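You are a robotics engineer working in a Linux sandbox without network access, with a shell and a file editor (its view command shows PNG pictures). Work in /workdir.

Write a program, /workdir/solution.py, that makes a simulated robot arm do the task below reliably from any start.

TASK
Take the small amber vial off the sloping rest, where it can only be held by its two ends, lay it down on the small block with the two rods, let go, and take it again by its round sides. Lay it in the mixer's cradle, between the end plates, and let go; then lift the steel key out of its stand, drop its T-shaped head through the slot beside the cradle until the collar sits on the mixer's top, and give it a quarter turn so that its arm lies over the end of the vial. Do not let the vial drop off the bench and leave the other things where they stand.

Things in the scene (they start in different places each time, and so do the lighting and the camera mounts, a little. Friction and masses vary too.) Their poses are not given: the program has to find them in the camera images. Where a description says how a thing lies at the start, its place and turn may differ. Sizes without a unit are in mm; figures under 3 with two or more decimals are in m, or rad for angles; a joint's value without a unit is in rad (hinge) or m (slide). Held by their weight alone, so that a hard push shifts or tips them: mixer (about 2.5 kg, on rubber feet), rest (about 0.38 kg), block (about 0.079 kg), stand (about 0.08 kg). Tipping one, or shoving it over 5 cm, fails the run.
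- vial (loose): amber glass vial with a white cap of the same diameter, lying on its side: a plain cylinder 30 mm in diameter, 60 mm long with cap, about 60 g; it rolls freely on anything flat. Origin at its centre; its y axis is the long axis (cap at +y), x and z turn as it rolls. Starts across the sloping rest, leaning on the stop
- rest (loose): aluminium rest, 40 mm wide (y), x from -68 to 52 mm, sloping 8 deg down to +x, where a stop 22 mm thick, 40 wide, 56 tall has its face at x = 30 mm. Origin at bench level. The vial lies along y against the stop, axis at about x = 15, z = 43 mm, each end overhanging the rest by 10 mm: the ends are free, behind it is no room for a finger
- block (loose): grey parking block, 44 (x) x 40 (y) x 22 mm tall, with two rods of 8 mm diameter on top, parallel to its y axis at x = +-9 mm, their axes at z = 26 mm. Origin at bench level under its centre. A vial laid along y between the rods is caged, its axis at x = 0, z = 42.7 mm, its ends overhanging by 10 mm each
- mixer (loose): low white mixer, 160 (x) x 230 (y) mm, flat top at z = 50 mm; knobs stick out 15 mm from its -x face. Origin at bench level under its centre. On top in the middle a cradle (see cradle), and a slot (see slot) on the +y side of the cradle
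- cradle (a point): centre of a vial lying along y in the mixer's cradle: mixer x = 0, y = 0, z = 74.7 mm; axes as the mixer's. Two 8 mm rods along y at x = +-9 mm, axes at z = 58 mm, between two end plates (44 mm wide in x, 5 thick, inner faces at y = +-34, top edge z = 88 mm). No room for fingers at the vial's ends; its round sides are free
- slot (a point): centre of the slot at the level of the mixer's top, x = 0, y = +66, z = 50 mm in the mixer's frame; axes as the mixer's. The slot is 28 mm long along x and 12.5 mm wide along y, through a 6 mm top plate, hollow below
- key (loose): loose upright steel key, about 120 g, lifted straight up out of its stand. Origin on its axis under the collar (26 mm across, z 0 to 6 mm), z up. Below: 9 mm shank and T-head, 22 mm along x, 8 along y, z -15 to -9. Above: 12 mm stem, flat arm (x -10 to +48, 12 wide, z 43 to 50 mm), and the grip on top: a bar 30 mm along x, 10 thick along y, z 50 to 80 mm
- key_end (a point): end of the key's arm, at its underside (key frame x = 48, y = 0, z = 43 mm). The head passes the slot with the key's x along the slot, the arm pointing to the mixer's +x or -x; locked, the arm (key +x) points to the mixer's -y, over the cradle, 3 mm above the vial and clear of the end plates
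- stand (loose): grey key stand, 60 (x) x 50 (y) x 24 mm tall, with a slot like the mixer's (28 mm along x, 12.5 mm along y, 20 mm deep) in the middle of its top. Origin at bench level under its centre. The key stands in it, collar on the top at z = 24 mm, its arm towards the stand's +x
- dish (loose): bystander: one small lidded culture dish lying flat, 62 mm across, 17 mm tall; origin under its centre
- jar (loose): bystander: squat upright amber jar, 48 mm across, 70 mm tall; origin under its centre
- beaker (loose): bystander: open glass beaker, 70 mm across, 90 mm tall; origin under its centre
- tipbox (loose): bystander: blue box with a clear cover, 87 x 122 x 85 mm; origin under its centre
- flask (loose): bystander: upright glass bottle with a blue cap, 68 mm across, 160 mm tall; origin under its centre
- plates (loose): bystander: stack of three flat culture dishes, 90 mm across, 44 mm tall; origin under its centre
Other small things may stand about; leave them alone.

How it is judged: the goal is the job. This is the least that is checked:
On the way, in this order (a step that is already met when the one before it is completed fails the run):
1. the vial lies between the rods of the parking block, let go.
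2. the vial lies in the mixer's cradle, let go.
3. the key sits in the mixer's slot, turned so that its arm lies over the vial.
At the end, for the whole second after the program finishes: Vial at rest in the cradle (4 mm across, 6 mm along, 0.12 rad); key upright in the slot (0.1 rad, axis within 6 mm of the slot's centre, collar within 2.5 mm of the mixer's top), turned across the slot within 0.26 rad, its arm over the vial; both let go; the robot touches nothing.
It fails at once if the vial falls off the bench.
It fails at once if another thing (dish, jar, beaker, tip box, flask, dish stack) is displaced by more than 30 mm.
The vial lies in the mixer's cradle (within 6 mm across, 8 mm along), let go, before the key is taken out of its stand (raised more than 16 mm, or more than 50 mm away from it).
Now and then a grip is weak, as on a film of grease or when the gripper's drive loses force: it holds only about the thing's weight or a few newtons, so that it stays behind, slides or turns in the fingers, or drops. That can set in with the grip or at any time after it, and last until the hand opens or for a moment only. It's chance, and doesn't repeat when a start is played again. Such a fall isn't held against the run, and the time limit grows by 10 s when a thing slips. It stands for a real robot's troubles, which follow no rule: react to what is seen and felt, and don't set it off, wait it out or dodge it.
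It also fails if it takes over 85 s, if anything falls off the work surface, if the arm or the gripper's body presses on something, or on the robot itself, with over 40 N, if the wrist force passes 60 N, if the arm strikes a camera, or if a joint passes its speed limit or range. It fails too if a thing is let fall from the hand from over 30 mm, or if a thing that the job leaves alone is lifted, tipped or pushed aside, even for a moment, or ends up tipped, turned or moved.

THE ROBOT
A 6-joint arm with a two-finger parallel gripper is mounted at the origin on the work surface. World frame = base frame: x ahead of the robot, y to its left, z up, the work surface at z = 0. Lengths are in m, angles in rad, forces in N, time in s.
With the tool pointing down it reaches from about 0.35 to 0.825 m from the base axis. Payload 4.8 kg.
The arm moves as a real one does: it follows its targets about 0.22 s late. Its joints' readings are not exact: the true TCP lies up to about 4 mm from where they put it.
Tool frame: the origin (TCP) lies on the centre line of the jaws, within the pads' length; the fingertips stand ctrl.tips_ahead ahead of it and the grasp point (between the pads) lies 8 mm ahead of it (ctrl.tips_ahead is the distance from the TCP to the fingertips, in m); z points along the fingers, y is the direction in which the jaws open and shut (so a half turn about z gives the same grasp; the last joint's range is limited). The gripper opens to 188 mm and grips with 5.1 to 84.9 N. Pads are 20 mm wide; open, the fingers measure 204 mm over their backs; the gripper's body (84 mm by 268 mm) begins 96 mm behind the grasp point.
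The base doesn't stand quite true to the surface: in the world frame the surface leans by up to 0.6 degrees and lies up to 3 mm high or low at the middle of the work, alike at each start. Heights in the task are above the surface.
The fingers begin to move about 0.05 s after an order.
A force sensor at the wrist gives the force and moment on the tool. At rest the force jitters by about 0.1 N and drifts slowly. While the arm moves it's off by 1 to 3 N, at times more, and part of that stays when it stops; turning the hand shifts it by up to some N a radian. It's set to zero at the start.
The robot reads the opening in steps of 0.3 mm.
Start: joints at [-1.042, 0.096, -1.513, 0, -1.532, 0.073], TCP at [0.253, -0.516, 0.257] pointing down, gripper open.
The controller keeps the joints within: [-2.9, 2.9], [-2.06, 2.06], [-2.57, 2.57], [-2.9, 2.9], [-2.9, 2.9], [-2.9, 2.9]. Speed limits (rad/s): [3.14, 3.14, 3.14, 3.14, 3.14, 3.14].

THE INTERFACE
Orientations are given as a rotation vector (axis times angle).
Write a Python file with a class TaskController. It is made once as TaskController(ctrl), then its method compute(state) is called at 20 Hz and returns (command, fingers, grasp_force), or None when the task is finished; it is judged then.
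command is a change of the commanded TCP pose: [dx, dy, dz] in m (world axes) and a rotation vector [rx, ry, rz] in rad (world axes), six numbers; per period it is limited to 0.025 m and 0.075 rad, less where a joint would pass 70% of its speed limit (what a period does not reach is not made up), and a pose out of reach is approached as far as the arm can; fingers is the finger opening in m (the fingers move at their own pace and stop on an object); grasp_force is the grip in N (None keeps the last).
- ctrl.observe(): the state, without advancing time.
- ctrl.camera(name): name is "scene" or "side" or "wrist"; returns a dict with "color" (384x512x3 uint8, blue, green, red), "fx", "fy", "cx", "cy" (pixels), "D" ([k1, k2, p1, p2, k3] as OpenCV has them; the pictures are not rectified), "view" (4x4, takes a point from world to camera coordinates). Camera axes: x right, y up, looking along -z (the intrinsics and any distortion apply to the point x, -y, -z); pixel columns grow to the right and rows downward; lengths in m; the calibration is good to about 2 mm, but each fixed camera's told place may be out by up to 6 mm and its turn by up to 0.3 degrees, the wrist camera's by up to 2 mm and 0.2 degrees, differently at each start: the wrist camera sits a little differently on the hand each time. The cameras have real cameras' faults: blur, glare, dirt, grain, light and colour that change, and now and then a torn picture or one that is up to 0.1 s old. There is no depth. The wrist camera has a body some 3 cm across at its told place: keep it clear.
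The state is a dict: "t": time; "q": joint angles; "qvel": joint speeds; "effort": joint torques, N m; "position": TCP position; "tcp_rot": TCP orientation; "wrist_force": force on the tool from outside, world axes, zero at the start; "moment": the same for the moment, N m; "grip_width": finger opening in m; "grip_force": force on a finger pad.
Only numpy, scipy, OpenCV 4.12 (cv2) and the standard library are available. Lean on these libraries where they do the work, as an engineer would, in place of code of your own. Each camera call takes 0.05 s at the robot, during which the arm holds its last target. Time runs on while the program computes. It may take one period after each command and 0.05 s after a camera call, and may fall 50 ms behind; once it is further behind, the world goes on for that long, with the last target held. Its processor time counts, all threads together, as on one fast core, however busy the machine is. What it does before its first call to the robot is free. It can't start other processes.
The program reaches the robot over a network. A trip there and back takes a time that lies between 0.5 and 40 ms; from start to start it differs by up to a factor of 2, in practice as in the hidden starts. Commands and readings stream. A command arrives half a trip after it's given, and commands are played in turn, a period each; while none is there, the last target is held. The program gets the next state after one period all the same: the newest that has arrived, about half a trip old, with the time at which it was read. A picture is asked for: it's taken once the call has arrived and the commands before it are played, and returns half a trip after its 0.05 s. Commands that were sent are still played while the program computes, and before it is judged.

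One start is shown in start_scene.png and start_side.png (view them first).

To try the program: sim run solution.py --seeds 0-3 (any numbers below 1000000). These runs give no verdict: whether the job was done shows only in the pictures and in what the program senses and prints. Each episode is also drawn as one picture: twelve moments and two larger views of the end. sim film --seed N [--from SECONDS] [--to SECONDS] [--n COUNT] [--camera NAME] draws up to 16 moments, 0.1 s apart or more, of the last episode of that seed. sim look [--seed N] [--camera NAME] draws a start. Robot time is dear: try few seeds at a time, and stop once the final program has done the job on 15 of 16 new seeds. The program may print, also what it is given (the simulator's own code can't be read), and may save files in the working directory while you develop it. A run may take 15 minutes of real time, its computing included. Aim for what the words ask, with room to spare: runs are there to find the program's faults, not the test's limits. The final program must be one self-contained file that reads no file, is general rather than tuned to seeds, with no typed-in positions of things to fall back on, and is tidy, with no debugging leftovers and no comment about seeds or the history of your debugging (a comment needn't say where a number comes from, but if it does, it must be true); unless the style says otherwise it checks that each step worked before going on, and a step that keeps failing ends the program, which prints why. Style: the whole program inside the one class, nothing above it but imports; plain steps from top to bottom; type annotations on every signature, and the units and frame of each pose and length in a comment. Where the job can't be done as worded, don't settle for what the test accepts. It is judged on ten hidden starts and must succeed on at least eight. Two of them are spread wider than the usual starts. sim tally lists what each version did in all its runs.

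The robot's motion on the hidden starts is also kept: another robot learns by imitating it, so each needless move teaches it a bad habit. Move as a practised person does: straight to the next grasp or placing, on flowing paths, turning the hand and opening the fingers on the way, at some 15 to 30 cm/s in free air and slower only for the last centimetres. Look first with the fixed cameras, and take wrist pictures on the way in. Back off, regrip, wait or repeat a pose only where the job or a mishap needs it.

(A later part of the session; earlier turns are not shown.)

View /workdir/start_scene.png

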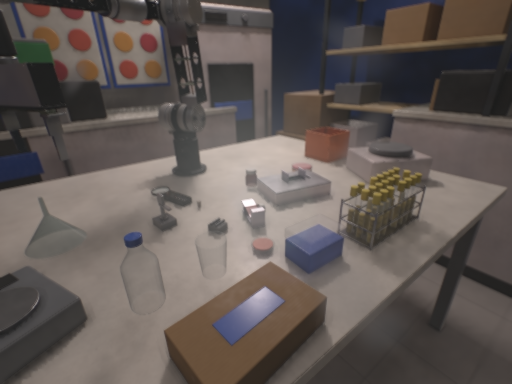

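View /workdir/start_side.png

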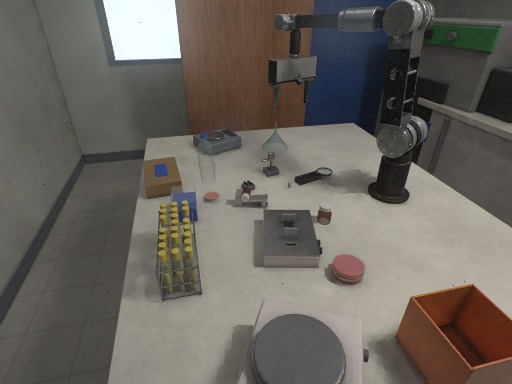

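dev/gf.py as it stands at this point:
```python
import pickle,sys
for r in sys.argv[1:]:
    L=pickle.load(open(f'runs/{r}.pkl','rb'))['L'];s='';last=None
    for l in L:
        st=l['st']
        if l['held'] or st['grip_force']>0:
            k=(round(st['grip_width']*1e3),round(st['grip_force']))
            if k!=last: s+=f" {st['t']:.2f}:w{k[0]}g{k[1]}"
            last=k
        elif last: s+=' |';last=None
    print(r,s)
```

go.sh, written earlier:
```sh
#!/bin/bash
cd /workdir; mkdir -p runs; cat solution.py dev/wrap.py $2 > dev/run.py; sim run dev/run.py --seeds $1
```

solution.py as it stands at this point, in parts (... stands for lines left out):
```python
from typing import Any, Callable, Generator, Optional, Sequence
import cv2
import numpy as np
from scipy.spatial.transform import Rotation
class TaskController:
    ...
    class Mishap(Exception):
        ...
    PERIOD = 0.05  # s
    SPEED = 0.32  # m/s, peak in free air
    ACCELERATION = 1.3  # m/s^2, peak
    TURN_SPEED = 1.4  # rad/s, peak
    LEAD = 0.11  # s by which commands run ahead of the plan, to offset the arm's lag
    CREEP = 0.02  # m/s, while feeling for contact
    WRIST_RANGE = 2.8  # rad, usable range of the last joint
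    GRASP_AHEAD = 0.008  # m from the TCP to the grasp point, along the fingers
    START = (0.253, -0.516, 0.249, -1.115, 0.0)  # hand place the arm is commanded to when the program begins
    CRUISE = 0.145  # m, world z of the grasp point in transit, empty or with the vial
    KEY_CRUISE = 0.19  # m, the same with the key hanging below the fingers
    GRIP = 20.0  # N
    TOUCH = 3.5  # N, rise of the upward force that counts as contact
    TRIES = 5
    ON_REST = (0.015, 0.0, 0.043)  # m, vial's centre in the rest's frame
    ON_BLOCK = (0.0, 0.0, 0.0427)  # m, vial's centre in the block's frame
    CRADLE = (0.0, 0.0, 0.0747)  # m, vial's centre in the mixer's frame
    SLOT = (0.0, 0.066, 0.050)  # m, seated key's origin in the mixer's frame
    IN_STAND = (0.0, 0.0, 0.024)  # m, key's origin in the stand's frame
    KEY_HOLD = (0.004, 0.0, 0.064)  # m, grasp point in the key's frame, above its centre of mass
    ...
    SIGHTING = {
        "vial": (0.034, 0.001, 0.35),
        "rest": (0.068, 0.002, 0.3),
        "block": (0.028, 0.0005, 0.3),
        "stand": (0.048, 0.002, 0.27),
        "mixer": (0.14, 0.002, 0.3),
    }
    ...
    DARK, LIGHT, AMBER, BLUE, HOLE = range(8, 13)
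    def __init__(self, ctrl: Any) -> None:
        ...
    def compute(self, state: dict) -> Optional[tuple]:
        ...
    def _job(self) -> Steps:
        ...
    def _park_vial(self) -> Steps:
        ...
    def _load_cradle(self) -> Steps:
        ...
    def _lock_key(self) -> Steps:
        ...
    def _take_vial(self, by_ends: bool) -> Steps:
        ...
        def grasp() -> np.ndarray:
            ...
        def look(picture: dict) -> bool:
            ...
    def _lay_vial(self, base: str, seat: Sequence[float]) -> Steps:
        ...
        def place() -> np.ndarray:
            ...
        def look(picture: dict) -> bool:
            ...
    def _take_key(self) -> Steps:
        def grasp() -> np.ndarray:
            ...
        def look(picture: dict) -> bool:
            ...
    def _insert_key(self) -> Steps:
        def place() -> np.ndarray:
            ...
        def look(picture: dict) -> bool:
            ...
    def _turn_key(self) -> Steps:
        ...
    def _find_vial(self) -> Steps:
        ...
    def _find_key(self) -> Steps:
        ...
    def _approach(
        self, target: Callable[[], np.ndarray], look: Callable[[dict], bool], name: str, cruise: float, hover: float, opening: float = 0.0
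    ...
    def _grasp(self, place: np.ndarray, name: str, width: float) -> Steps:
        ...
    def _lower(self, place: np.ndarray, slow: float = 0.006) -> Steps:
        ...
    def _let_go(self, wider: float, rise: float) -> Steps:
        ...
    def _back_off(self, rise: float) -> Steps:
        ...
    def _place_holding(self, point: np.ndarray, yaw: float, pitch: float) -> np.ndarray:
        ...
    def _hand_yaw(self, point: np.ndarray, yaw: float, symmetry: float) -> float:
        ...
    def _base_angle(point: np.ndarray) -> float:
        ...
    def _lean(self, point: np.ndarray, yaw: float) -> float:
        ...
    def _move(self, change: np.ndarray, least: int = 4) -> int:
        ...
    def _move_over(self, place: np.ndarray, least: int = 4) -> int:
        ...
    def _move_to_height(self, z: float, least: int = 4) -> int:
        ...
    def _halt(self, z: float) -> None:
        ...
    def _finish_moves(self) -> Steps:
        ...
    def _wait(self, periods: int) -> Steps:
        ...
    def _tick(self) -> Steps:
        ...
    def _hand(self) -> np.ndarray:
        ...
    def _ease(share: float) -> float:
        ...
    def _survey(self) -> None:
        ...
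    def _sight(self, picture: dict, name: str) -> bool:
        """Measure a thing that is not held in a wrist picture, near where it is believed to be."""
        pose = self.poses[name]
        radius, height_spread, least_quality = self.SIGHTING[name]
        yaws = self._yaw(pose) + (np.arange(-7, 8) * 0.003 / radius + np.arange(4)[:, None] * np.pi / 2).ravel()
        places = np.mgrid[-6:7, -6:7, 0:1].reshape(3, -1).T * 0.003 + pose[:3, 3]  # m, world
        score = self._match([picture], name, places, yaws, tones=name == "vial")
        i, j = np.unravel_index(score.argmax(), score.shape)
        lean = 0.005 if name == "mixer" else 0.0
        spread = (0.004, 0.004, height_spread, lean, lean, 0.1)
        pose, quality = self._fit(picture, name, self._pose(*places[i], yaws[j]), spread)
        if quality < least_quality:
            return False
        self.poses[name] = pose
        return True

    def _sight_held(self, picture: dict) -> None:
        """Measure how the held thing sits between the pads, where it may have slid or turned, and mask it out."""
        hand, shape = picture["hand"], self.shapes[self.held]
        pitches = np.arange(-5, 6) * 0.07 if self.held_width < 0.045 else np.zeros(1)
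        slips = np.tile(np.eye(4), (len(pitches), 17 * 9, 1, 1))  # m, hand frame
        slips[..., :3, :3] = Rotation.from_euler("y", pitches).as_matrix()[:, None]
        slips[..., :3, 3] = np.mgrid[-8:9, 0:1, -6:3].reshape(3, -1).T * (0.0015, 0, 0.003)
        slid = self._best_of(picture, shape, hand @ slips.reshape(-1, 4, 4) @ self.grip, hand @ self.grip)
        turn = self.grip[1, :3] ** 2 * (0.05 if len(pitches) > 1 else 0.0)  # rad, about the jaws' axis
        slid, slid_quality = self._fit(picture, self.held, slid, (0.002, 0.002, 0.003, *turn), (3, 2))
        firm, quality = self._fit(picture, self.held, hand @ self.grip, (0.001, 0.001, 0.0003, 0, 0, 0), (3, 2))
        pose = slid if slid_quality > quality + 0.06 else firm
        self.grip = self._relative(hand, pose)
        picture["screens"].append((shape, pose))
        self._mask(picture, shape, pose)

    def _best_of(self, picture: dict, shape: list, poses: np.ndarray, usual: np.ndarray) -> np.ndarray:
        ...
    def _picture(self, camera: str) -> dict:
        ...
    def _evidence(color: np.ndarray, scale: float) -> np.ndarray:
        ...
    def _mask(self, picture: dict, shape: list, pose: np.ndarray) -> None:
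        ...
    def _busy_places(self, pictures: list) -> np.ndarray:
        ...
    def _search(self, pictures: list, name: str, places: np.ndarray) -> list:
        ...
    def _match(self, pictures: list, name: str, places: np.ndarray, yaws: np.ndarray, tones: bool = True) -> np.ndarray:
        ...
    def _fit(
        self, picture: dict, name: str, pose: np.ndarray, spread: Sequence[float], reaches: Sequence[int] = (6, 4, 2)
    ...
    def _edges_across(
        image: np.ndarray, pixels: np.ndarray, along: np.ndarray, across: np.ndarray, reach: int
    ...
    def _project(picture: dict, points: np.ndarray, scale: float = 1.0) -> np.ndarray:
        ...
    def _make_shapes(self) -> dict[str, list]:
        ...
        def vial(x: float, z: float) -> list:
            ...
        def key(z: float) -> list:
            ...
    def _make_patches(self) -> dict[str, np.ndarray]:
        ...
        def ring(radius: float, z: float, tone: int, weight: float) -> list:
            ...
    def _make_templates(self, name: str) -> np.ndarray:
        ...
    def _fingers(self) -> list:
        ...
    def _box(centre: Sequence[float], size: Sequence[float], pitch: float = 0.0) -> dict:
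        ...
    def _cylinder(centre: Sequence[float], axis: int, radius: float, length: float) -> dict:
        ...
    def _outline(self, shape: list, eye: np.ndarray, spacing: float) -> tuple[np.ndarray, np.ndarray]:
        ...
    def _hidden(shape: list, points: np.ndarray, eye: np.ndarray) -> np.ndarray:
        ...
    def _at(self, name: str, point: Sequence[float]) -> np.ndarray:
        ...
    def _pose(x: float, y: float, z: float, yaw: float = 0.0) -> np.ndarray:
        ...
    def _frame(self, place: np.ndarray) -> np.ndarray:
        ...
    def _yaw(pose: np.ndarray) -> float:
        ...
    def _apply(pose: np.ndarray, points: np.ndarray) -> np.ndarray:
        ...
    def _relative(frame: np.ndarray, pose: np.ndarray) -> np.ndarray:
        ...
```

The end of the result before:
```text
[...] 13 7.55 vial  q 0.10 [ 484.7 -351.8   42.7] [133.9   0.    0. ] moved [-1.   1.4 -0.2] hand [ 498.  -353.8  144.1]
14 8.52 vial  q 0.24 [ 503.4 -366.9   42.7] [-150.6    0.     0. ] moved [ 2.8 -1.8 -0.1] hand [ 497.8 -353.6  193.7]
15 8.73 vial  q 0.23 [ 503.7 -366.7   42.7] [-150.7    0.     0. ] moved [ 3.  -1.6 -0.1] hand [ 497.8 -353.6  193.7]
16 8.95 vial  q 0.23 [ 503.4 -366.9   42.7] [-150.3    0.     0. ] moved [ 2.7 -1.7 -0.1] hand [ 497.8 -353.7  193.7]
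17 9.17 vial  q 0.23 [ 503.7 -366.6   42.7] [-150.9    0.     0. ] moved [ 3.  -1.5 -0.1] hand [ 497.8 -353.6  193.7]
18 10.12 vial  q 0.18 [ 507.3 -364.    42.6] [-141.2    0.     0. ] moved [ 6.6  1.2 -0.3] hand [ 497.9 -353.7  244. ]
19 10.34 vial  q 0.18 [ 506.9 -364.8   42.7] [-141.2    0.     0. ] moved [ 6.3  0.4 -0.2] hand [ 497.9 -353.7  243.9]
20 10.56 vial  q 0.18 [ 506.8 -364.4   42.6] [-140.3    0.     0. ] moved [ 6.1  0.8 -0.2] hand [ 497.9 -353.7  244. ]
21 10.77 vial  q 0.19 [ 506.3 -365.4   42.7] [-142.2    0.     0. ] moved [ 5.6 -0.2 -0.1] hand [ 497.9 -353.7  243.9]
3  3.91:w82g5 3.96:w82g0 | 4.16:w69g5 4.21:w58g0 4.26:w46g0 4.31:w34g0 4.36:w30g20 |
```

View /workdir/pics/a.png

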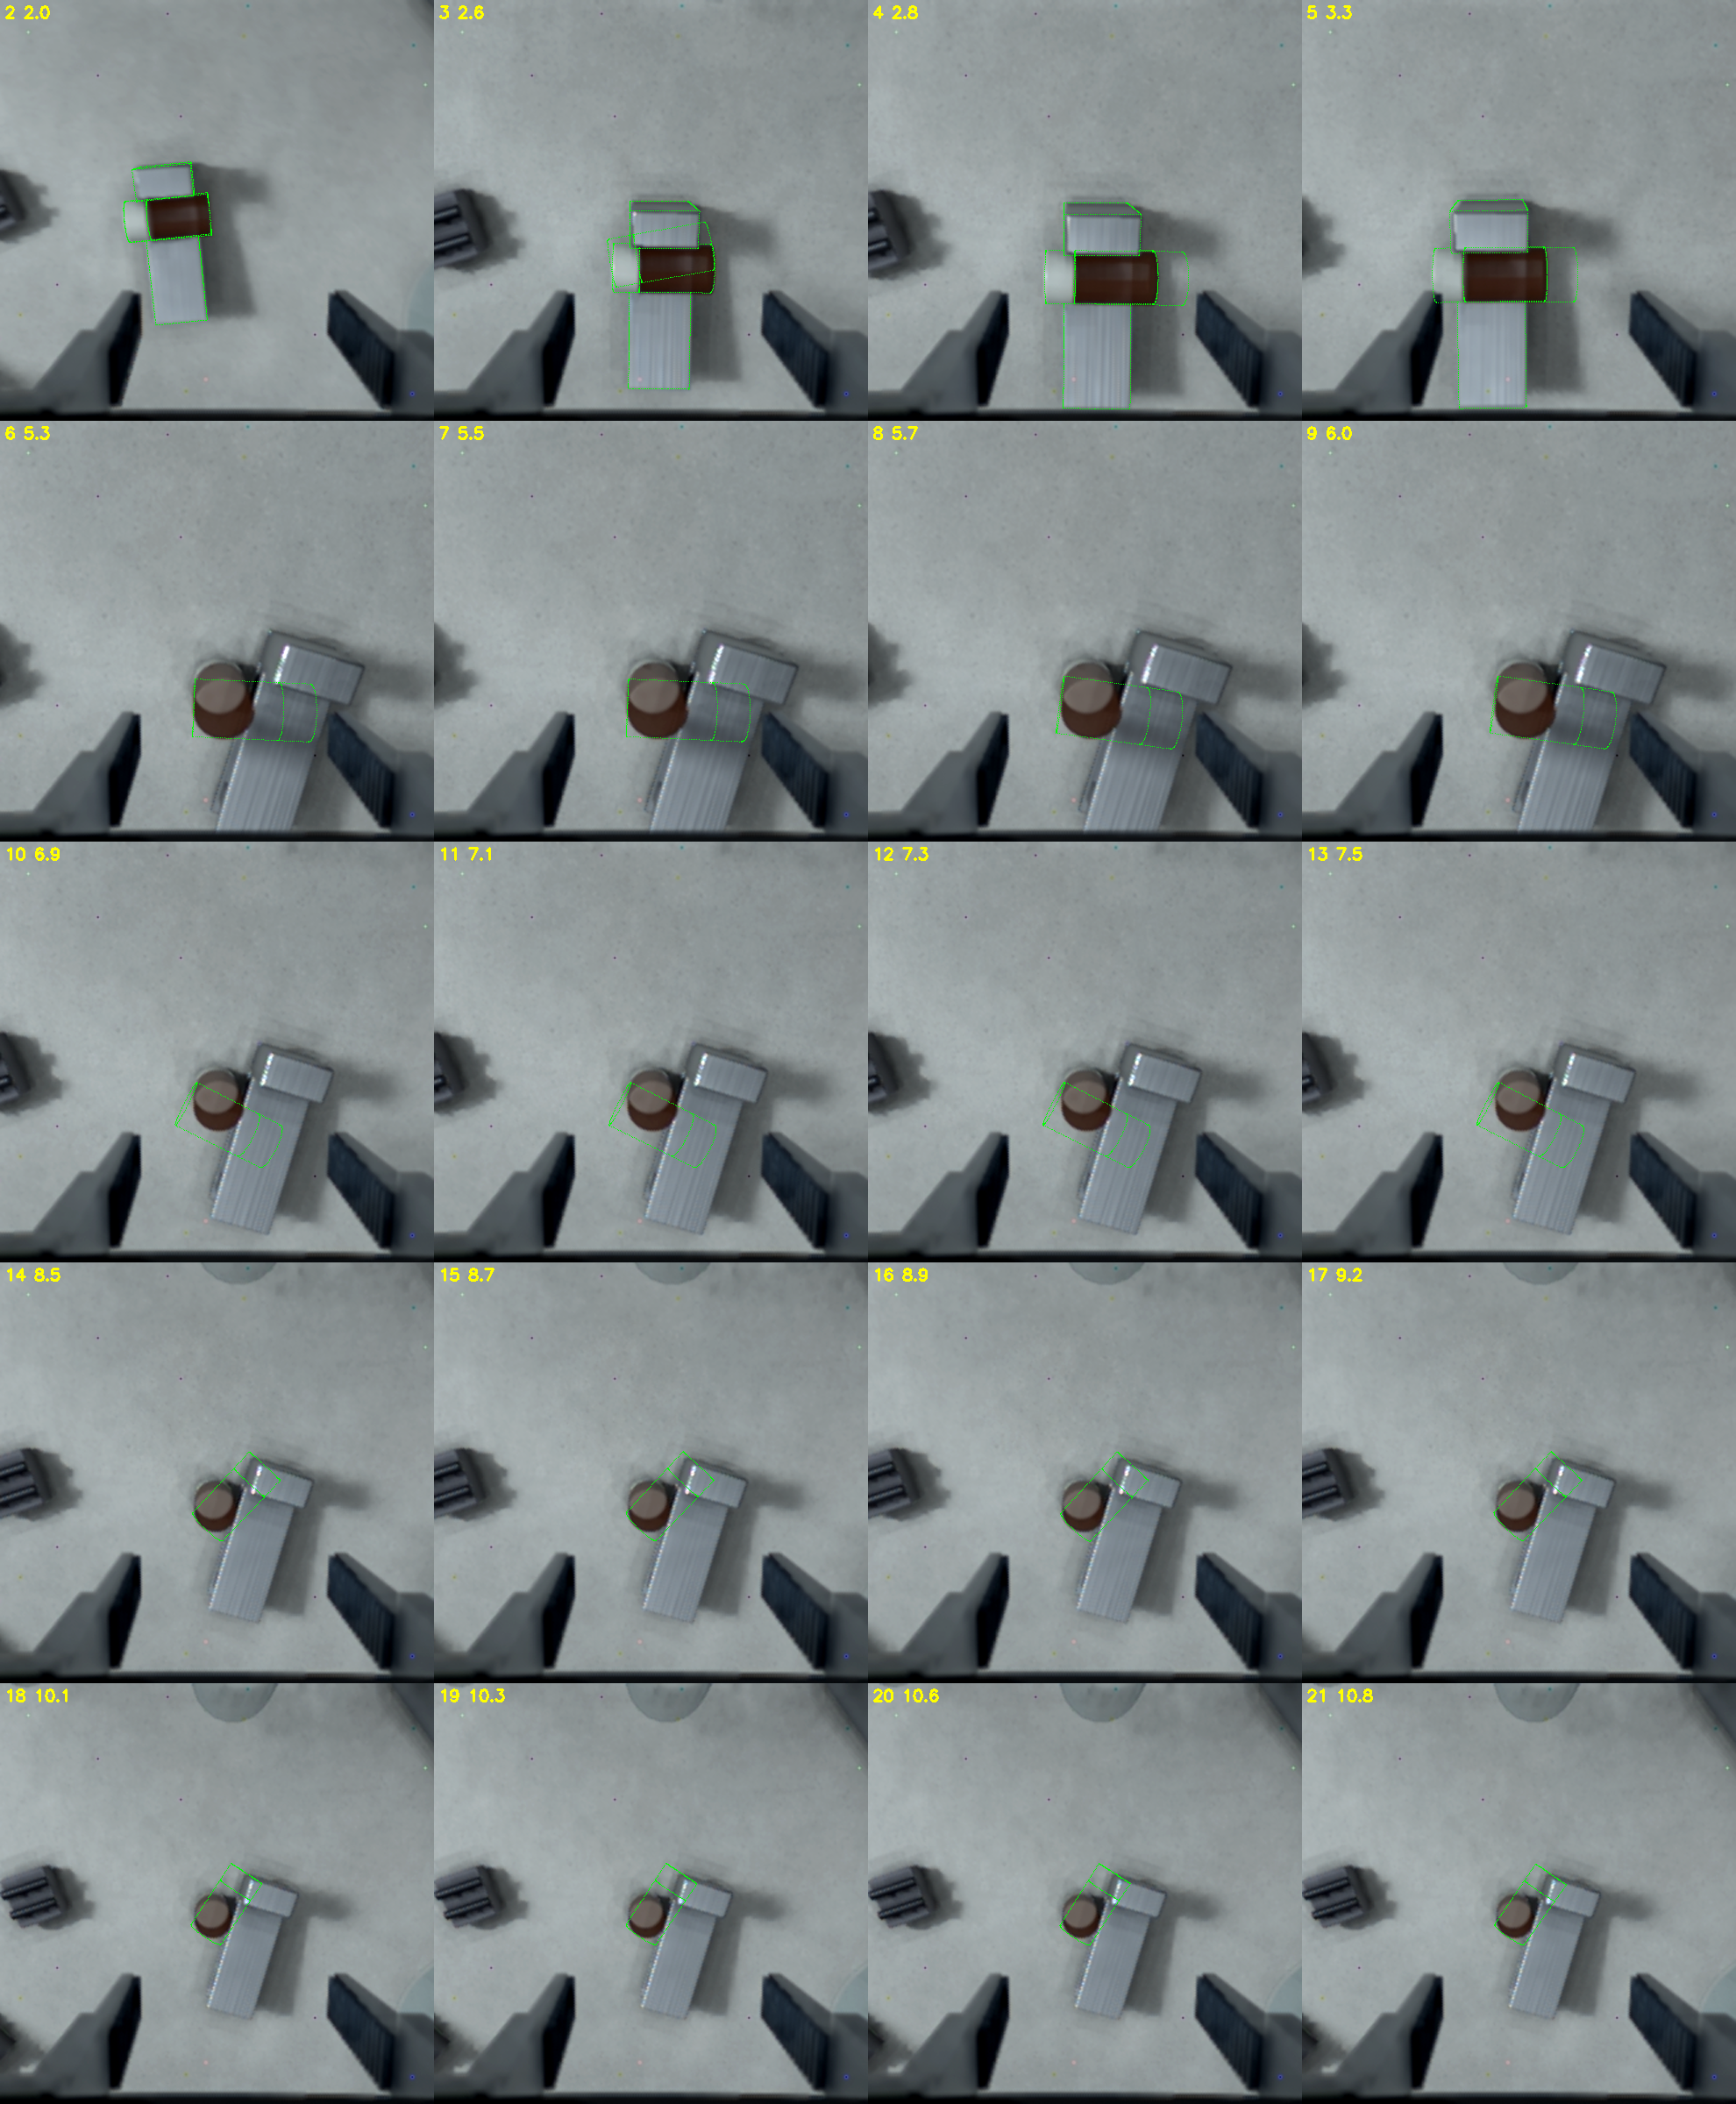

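```bash
cd /workdir; python3 - <<'E'
s=open('solution.py').read()
def rep(a,b):
    global s
    assert a in s,a
    s=s.replace(a,b)
rep('''        yaws = self._yaw(pose) + (np.arange(-7, 8) * 0.003 / radius + np.arange(4)[:, None] * np.pi / 2).ravel()
        places = np.mgrid[-6:7, -6:7, 0:1].reshape(3, -1).T * 0.003 + pose[:3, 3]  # m, world
        score = self._match([picture], name, places, yaws, tones=name == "vial")
''','''        span, quarters = (3, np.zeros(1)) if name == "vial" else (7, np.arange(4))
        steps = np.arange(-span, span + 1) * 0.003  # m
        yaws = self._yaw(pose) + (steps / radius + quarters[:, None] * np.pi / 2).ravel()
        places = np.array([(x, y, 0) for x in steps for y in steps]) + pose[:3, 3]  # m, world
        score = self._match([picture], name, places, yaws, tones=False)
''')
open('solution.py','w').write(s)
E
dev/go.sh 3-3; python3 dev/an.py 4; python3 dev/gf.py 4
```

View /workdir/pics/a.png

```text
seed 3: ran (26.84 s, 1.0 s of it while the program computed)
  peaks (forces smoothed over 0.04 s; joint_speed as a share of its limit): {'wrist_N': 12.7, 'joint_speed': 0.45}
  printed:
    camera error [-0.745  1.565] grip [ -3.875   1.433 -64.395]
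    key [ 2.358 66.274 48.043] -1.5607846539419967 [0.004 0.007] 0.5308939947776435 vial [-0.405 -2.692 76.39 ] -0.008933068402989967
    Done: the vial lies in the cradle under the locked key.
    saved run 4
seed 3 drawn, picture: /workdir/pics/film_30_3.png
1 run
2 2.43 rest  q 0.56 [ 488.3 -333.1   -1.2] [-16.4   0.    0. ] moved [-0.2 -0.1 -1.2] hand [ 468.2 -364.4  198.8]
2 2.43 vial  q 0.67 [ 502.1 -337.2   41.5] [-17.1   0.    0. ] moved [ 2.4  0.2 -0.4] hand [ 468.2 -364.4  198.8]
3 3.05 rest  q 0.59 [ 487.9 -333.9   -2.3] [-17.5   0.    0. ] moved [-0.5 -0.8 -1.1] hand [ 504.5 -337.2  137.9]
3 3.05 vial  q 0.60 [ 501.5 -338.2   40.9] [-16.9   0.    0. ] moved [-0.6  0.3  0.2] hand [ 504.5 -337.2  137.9]
4 5.07 vial (held) q 0.54 [-2.1  0.4 -5.4] [0. 0. 0.] moved [ 2.8 -0.1  6.8] hand [ 528.8 -289.5  146.3]
4 5.07 vial (held) q 0.64 [-0.2  0.5 -0.3] [0. 0. 0.] moved [0.3 0.4 0. ] hand [ 528.8 -289.5  146.3]
4 5.07 block  q 0.48 [ 562.2 -207.2   -0. ] [-179.    0.    0.] moved [ 0.2  2.3 -0. ] hand [ 528.8 -289.5  146.3]
5 5.67 vial (held) q 0.51 [-1.7  0.8 -4.6] [0. 0. 0.] moved [1.5 0.3 4.7] hand [ 563.7 -208.   134.2]
5 5.67 vial (held) q 0.59 [ 0.1  0.7 -0.2] [0. 0. 0.] moved [0.3 0.3 0.1] hand [ 563.7 -208.   134.2]
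5 5.67 block  q 0.74 [ 561.9 -209.4   -0. ] [-178.9    0.     0. ] moved [-0.3  0.8 -0. ] hand [ 563.7 -208.   134.2]
6 7.04 vial  q 0.71 [ 562.4 -209.3   41.8] [0.3 0.  0. ] moved [0.5 0.2 1.2] hand [ 561.8 -210.4   40.7]
7 9.46 vial  q 0.69 [ 562.5 -211.9   42.1] [0.6 0.  0. ] moved [0.1 0.4 0.3] hand [ 562.6 -210.7   87.1]
8 12.62 vial (held) q 0.50 [-0.2  0.  -6. ] [-90.    0.1   4.8] moved [-0.1  0.9  3.6] hand [551.  129.8 147.2]
8 12.62 vial (held) q 0.46 [-0.1  0.9 -0.6] [-90.    0.1   0. ] moved [-0.9 -0.6  0.1] hand [551.  129.8 147.2]
8 12.62 mixer  q 0.61 [548.3 169.3  -0.1] [ 2.5 -0.   0.1] moved [-0.2 -1.7 -0.1] hand [551.  129.8 147.2]
9 13.23 vial (held) q 0.75 [1.8 1.5 3.2] [-90.    0.1   2.1] moved [-0.6  0.4  3.7] hand [550.5 170.3 132.9]
9 13.23 vial (held) q 0.49 [ 0.2  1.  -0.4] [-90.    0.1   0. ] moved [-0.1  0.3  0.1] hand [550.5 170.3 132.9]
9 13.23 mixer  q 0.64 [548.8 167.5  -0.3] [ 2.6  0.  -0.2] moved [ 0.6 -1.8 -0.2] hand [550.5 170.3 132.9]
10 14.24 vial  q 0.54 [548.7 166.4  77.2] [2.5 0.  0. ] moved [-0.1 -0.4  0. ] hand [551.1 165.4  73. ]
11 15.76 stand  q 0.32 [ 455.6 -101.    -1.4] [26.2  0.   0. ] moved [ 0.6 -2.5 -1.4] hand [481.5 -47.8 148.6]
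12 16.38 stand  q 0.40 [ 454.4 -101.2   -1.2] [26.2  0.   0. ] moved [-1.2 -0.2  0.2] hand [ 459.2 -100.1  139.1]
13 19.58 key (held) q 0.39 [  5.3  -0.  -82.8] [  0.  -11.1   0. ] moved [ 0.3  0.  -1. ] hand [538.9 190.4 194.1]
13 19.58 key (held) q 0.50 [ -4.1   1.3 -64.4] [0. 0. 0.] moved [-0.2  1.3 -0. ] hand [538.9 190.4 194.1]
13 19.58 mixer  q 0.44 [549.2 169.8   0.3] [ 2.6 -0.   0. ] moved [-2.7 -0.6  0.6] hand [538.9 190.4 194.1]
14 20.20 key (held) q 0.30 [ 14.9   0.7 -78.9] [  0.  -19.5  -0. ] moved [-0.3 -0.6  1. ] hand [551.2 237.1 171.5]
14 20.20 key (held) q 0.47 [ -3.9   1.4 -64.4] [0. 0. 0.] moved [0.2 0.2 0. ] hand [551.2 237.1 171.5]
14 20.20 mixer  q 0.63 [549.2 169.8   0.7] [ 2.4  0.1 -0.2] moved [ 0.  -0.1  0.3] hand [551.2 237.1 171.5]
15 24.77 key  q 0.53 [551.3 236.5  47.6] [-86.8  -0.4  -0.1] moved [ 0.7  1.5 -0.9] hand [545.2 229.4 109.6]
15 24.77 mixer  q 0.42 [552.1 170.1  -0.4] [ 2.7 -0.1 -0. ] moved [-0.1  0.4 -1.1] hand [545.2 229.4 109.6]
15 24.77 vial  q 0.66 [551.7 167.5  76. ] [2.1 0.  0. ] moved [ 0.   1.1 -1.2] hand [545.2 229.4 109.6]
4  3.92:w60g20 | 10.32:w29g20 | 17.28:w10g20 |
```

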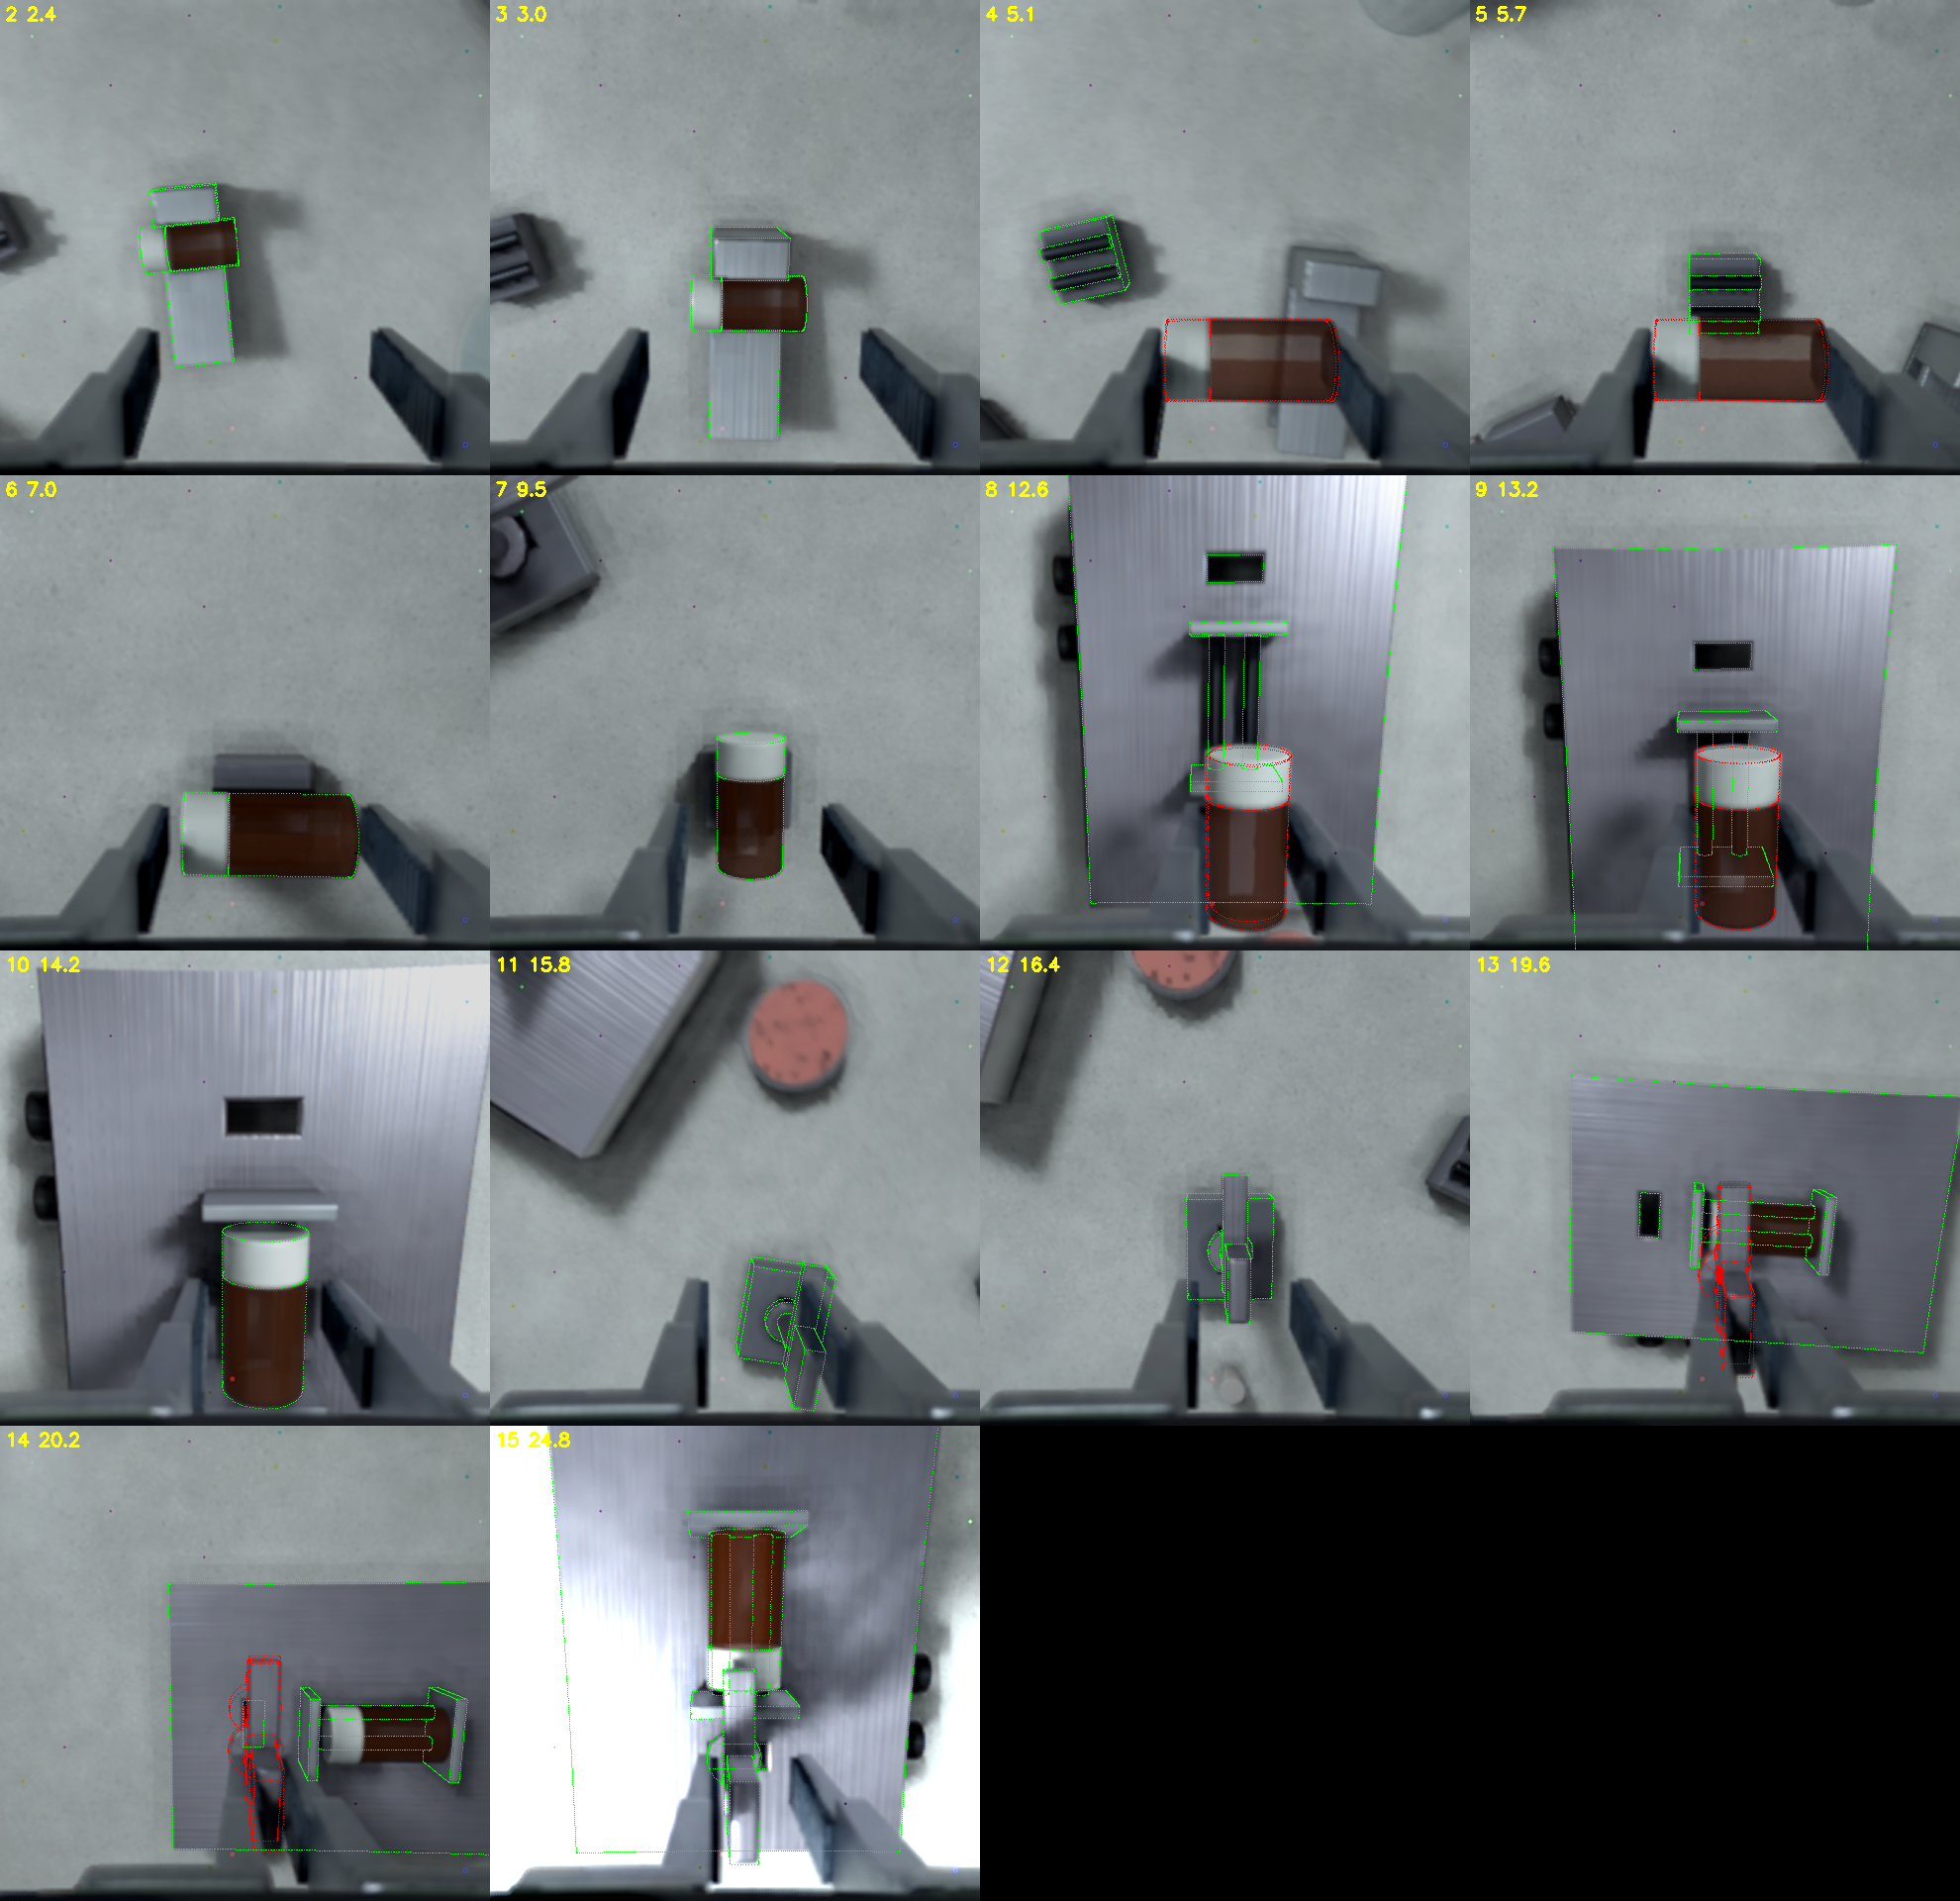

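```bash
cd /workdir; python3 - <<'E'
s=open('solution.py').read()
def rep(a,b):
    global s
    assert a in s,a
    s=s.replace(a,b)
rep('''        firm, quality = self._fit(picture, self.held, hand @ self.grip, (0.001, 0.001, 0.0003, 0, 0, 0), (3, 2))
''','')
rep('''        pitches = np.arange(-5''','''        firm, quality = self._fit(picture, self.held, hand @ self.grip, (0.002, 0.002, 0.0002, 0, 0, 0))
        self.grip[1, 3] = self._relative(hand, firm)[1, 3]
        pitches = np.arange(-5''')
rep("17 * 9,","17 * 8,"); rep("-6:3]","-6:2]")
open('solution.py','w').write(s)
E
dev/go.sh 0-2;dev/go.sh 4-5; python3 dev/gf.py 5 6 7 8 9
```

```text
seed 0: ran (18.86 s, 0.78 s of it while the program computed)
  peaks (forces smoothed over 0.04 s; joint_speed as a share of its limit): {'wrist_N': 3.81, 'joint_speed': 0.34}
  printed:
    8.8 s, trying to park the vial on the block: the vial does not lie between the rods
    11.1 s, trying to park the vial on the block: the jaws closed to 0 mm, not on the vial
    13.2 s, trying to park the vial on the block: the jaws closed to 0 mm, not on the vial
    15.4 s, trying to park the vial on the block: the jaws closed to 0 mm, not on the vial
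    17.6 s, trying to park the vial on the block: the jaws closed to 0 mm, not on the vial
    Stopped: could not park the vial on the block in 5 tries.
    saved run 5
seed 1: ran (39.47 s, 0.85 s of it while the program computed)
  peaks (forces smoothed over 0.04 s; joint_speed as a share of its limit): {'wrist_N': 8.08, 'joint_speed': 0.5}
  printed:
    30.3 s, trying to lock the key: the key stopped 9 mm above its seat
    32.3 s, trying to lock the key: the key stopped 10 mm above its seat
    34.2 s, trying to lock the key: the key stopped 9 mm above its seat
    36.2 s, trying to lock the key: the key stopped 10 mm above its seat
    38.2 s, trying to lock the key: the key stopped 9 mm above its seat
    Stopped: could not lock the key in 5 tries.
    saved run 6
seed 2: ran (55.94 s, 0.62 s of it while the program computed)
  peaks (forces smoothed over 0.04 s; joint_speed as a share of its limit): {'wrist_N': 11.07, 'joint_speed': 0.72}
  printed:
    38.7 s, trying to lock the key: the mixer is not seen where it should be
    camera error [-66.682  64.66 ] grip [-29.594   0.895 -70.006]
    key [67.26  57.436 59.997] -1.5417858931248156 [-0.027  0.01 ] 0.07047620906992001 vial [ 0.107  4.313 75.671] -0.0001623483508625383
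    Done: the vial lies in the cradle under the locked key.
    saved run 7
seed 0 drawn, picture: /workdir/pics/film_33_0.png
seed 1 drawn, picture: /workdir/pics/film_33_1.png
seed 2 drawn, picture: /workdir/pics/film_33_2.png
3 run
seed 4: ran (35.93 s, 0.75 s of it while the program computed)
  peaks (forces smoothed over 0.04 s; joint_speed as a share of its limit): {'wrist_N': 56.41, 'joint_speed': 0.63}
  printed:
    28.2 s, trying to lock the key: the jaws closed to 0 mm, not on the key
    29.7 s, trying to lock the key: the key is not seen where it should be
    31.3 s, trying to lock the key: the key is not seen where it should be
    33.0 s, trying to lock the key: the key is not seen where it should be
    34.6 s, trying to lock the key: the key is not seen where it should be
    Stopped: could not lock the key in 5 tries.
    saved run 9
seed 5: ran (19.38 s, 0.76 s of it while the program computed)
  peaks (forces smoothed over 0.04 s; joint_speed as a share of its limit): {'wrist_N': 4.24, 'joint_speed': 0.21}
  printed:
    8.4 s, trying to park the vial on the block: the vial does not lie between the rods
    11.2 s, trying to park the vial on the block: the jaws closed to 0 mm, not on the vial
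    13.3 s, trying to park the vial on the block: the jaws closed to 0 mm, not on the vial
    15.9 s, trying to park the vial on the block: the jaws closed to 0 mm, not on the vial
    18.1 s, trying to park the vial on the block: the jaws closed to 0 mm, not on the vial
    Stopped: could not park the vial on the block in 5 tries.
    saved run 8
seed 4 drawn, picture: /workdir/pics/film_35_4.png
seed 5 drawn, picture: /workdir/pics/film_35_5.png
2 run
5  4.69:w60g20 5.49:w60g8 5.54:w60g20 |
6  5.01:w60g20 | 12.07:w29g20 | 20.51:w12g0 20.56:w10g20 27.02:w10g21 27.07:w10g22 27.12:w10g23 27.23:w10g24 27.27:w10g22 27.32:w10g20
7  4.88:w60g20 | 11.94:w29g20 | 19.91:w10g20 52.32:w10g21 52.37:w11g21 52.42:w12g22 52.47:w13g22 52.52:w14g23 52.57:w15g23 52.62:w14g17 52.67:w10g20 |
8  5.22:w60g13 5.28:w60g20 |
9  4.72:w60g20 | 11.92:w29g20 | 27.60:w36g12 27.65:w36g21 27.75:w36g23 27.80:w36g29 27.90:w32g26 27.95:w23g25 28.00:w12g24 28.05:w4g22 28.10:w1g24 28.15:w0g22 28.20:w0g23 28.30:w4g21 28.35:w14g13 28.40:w24g0 |
```

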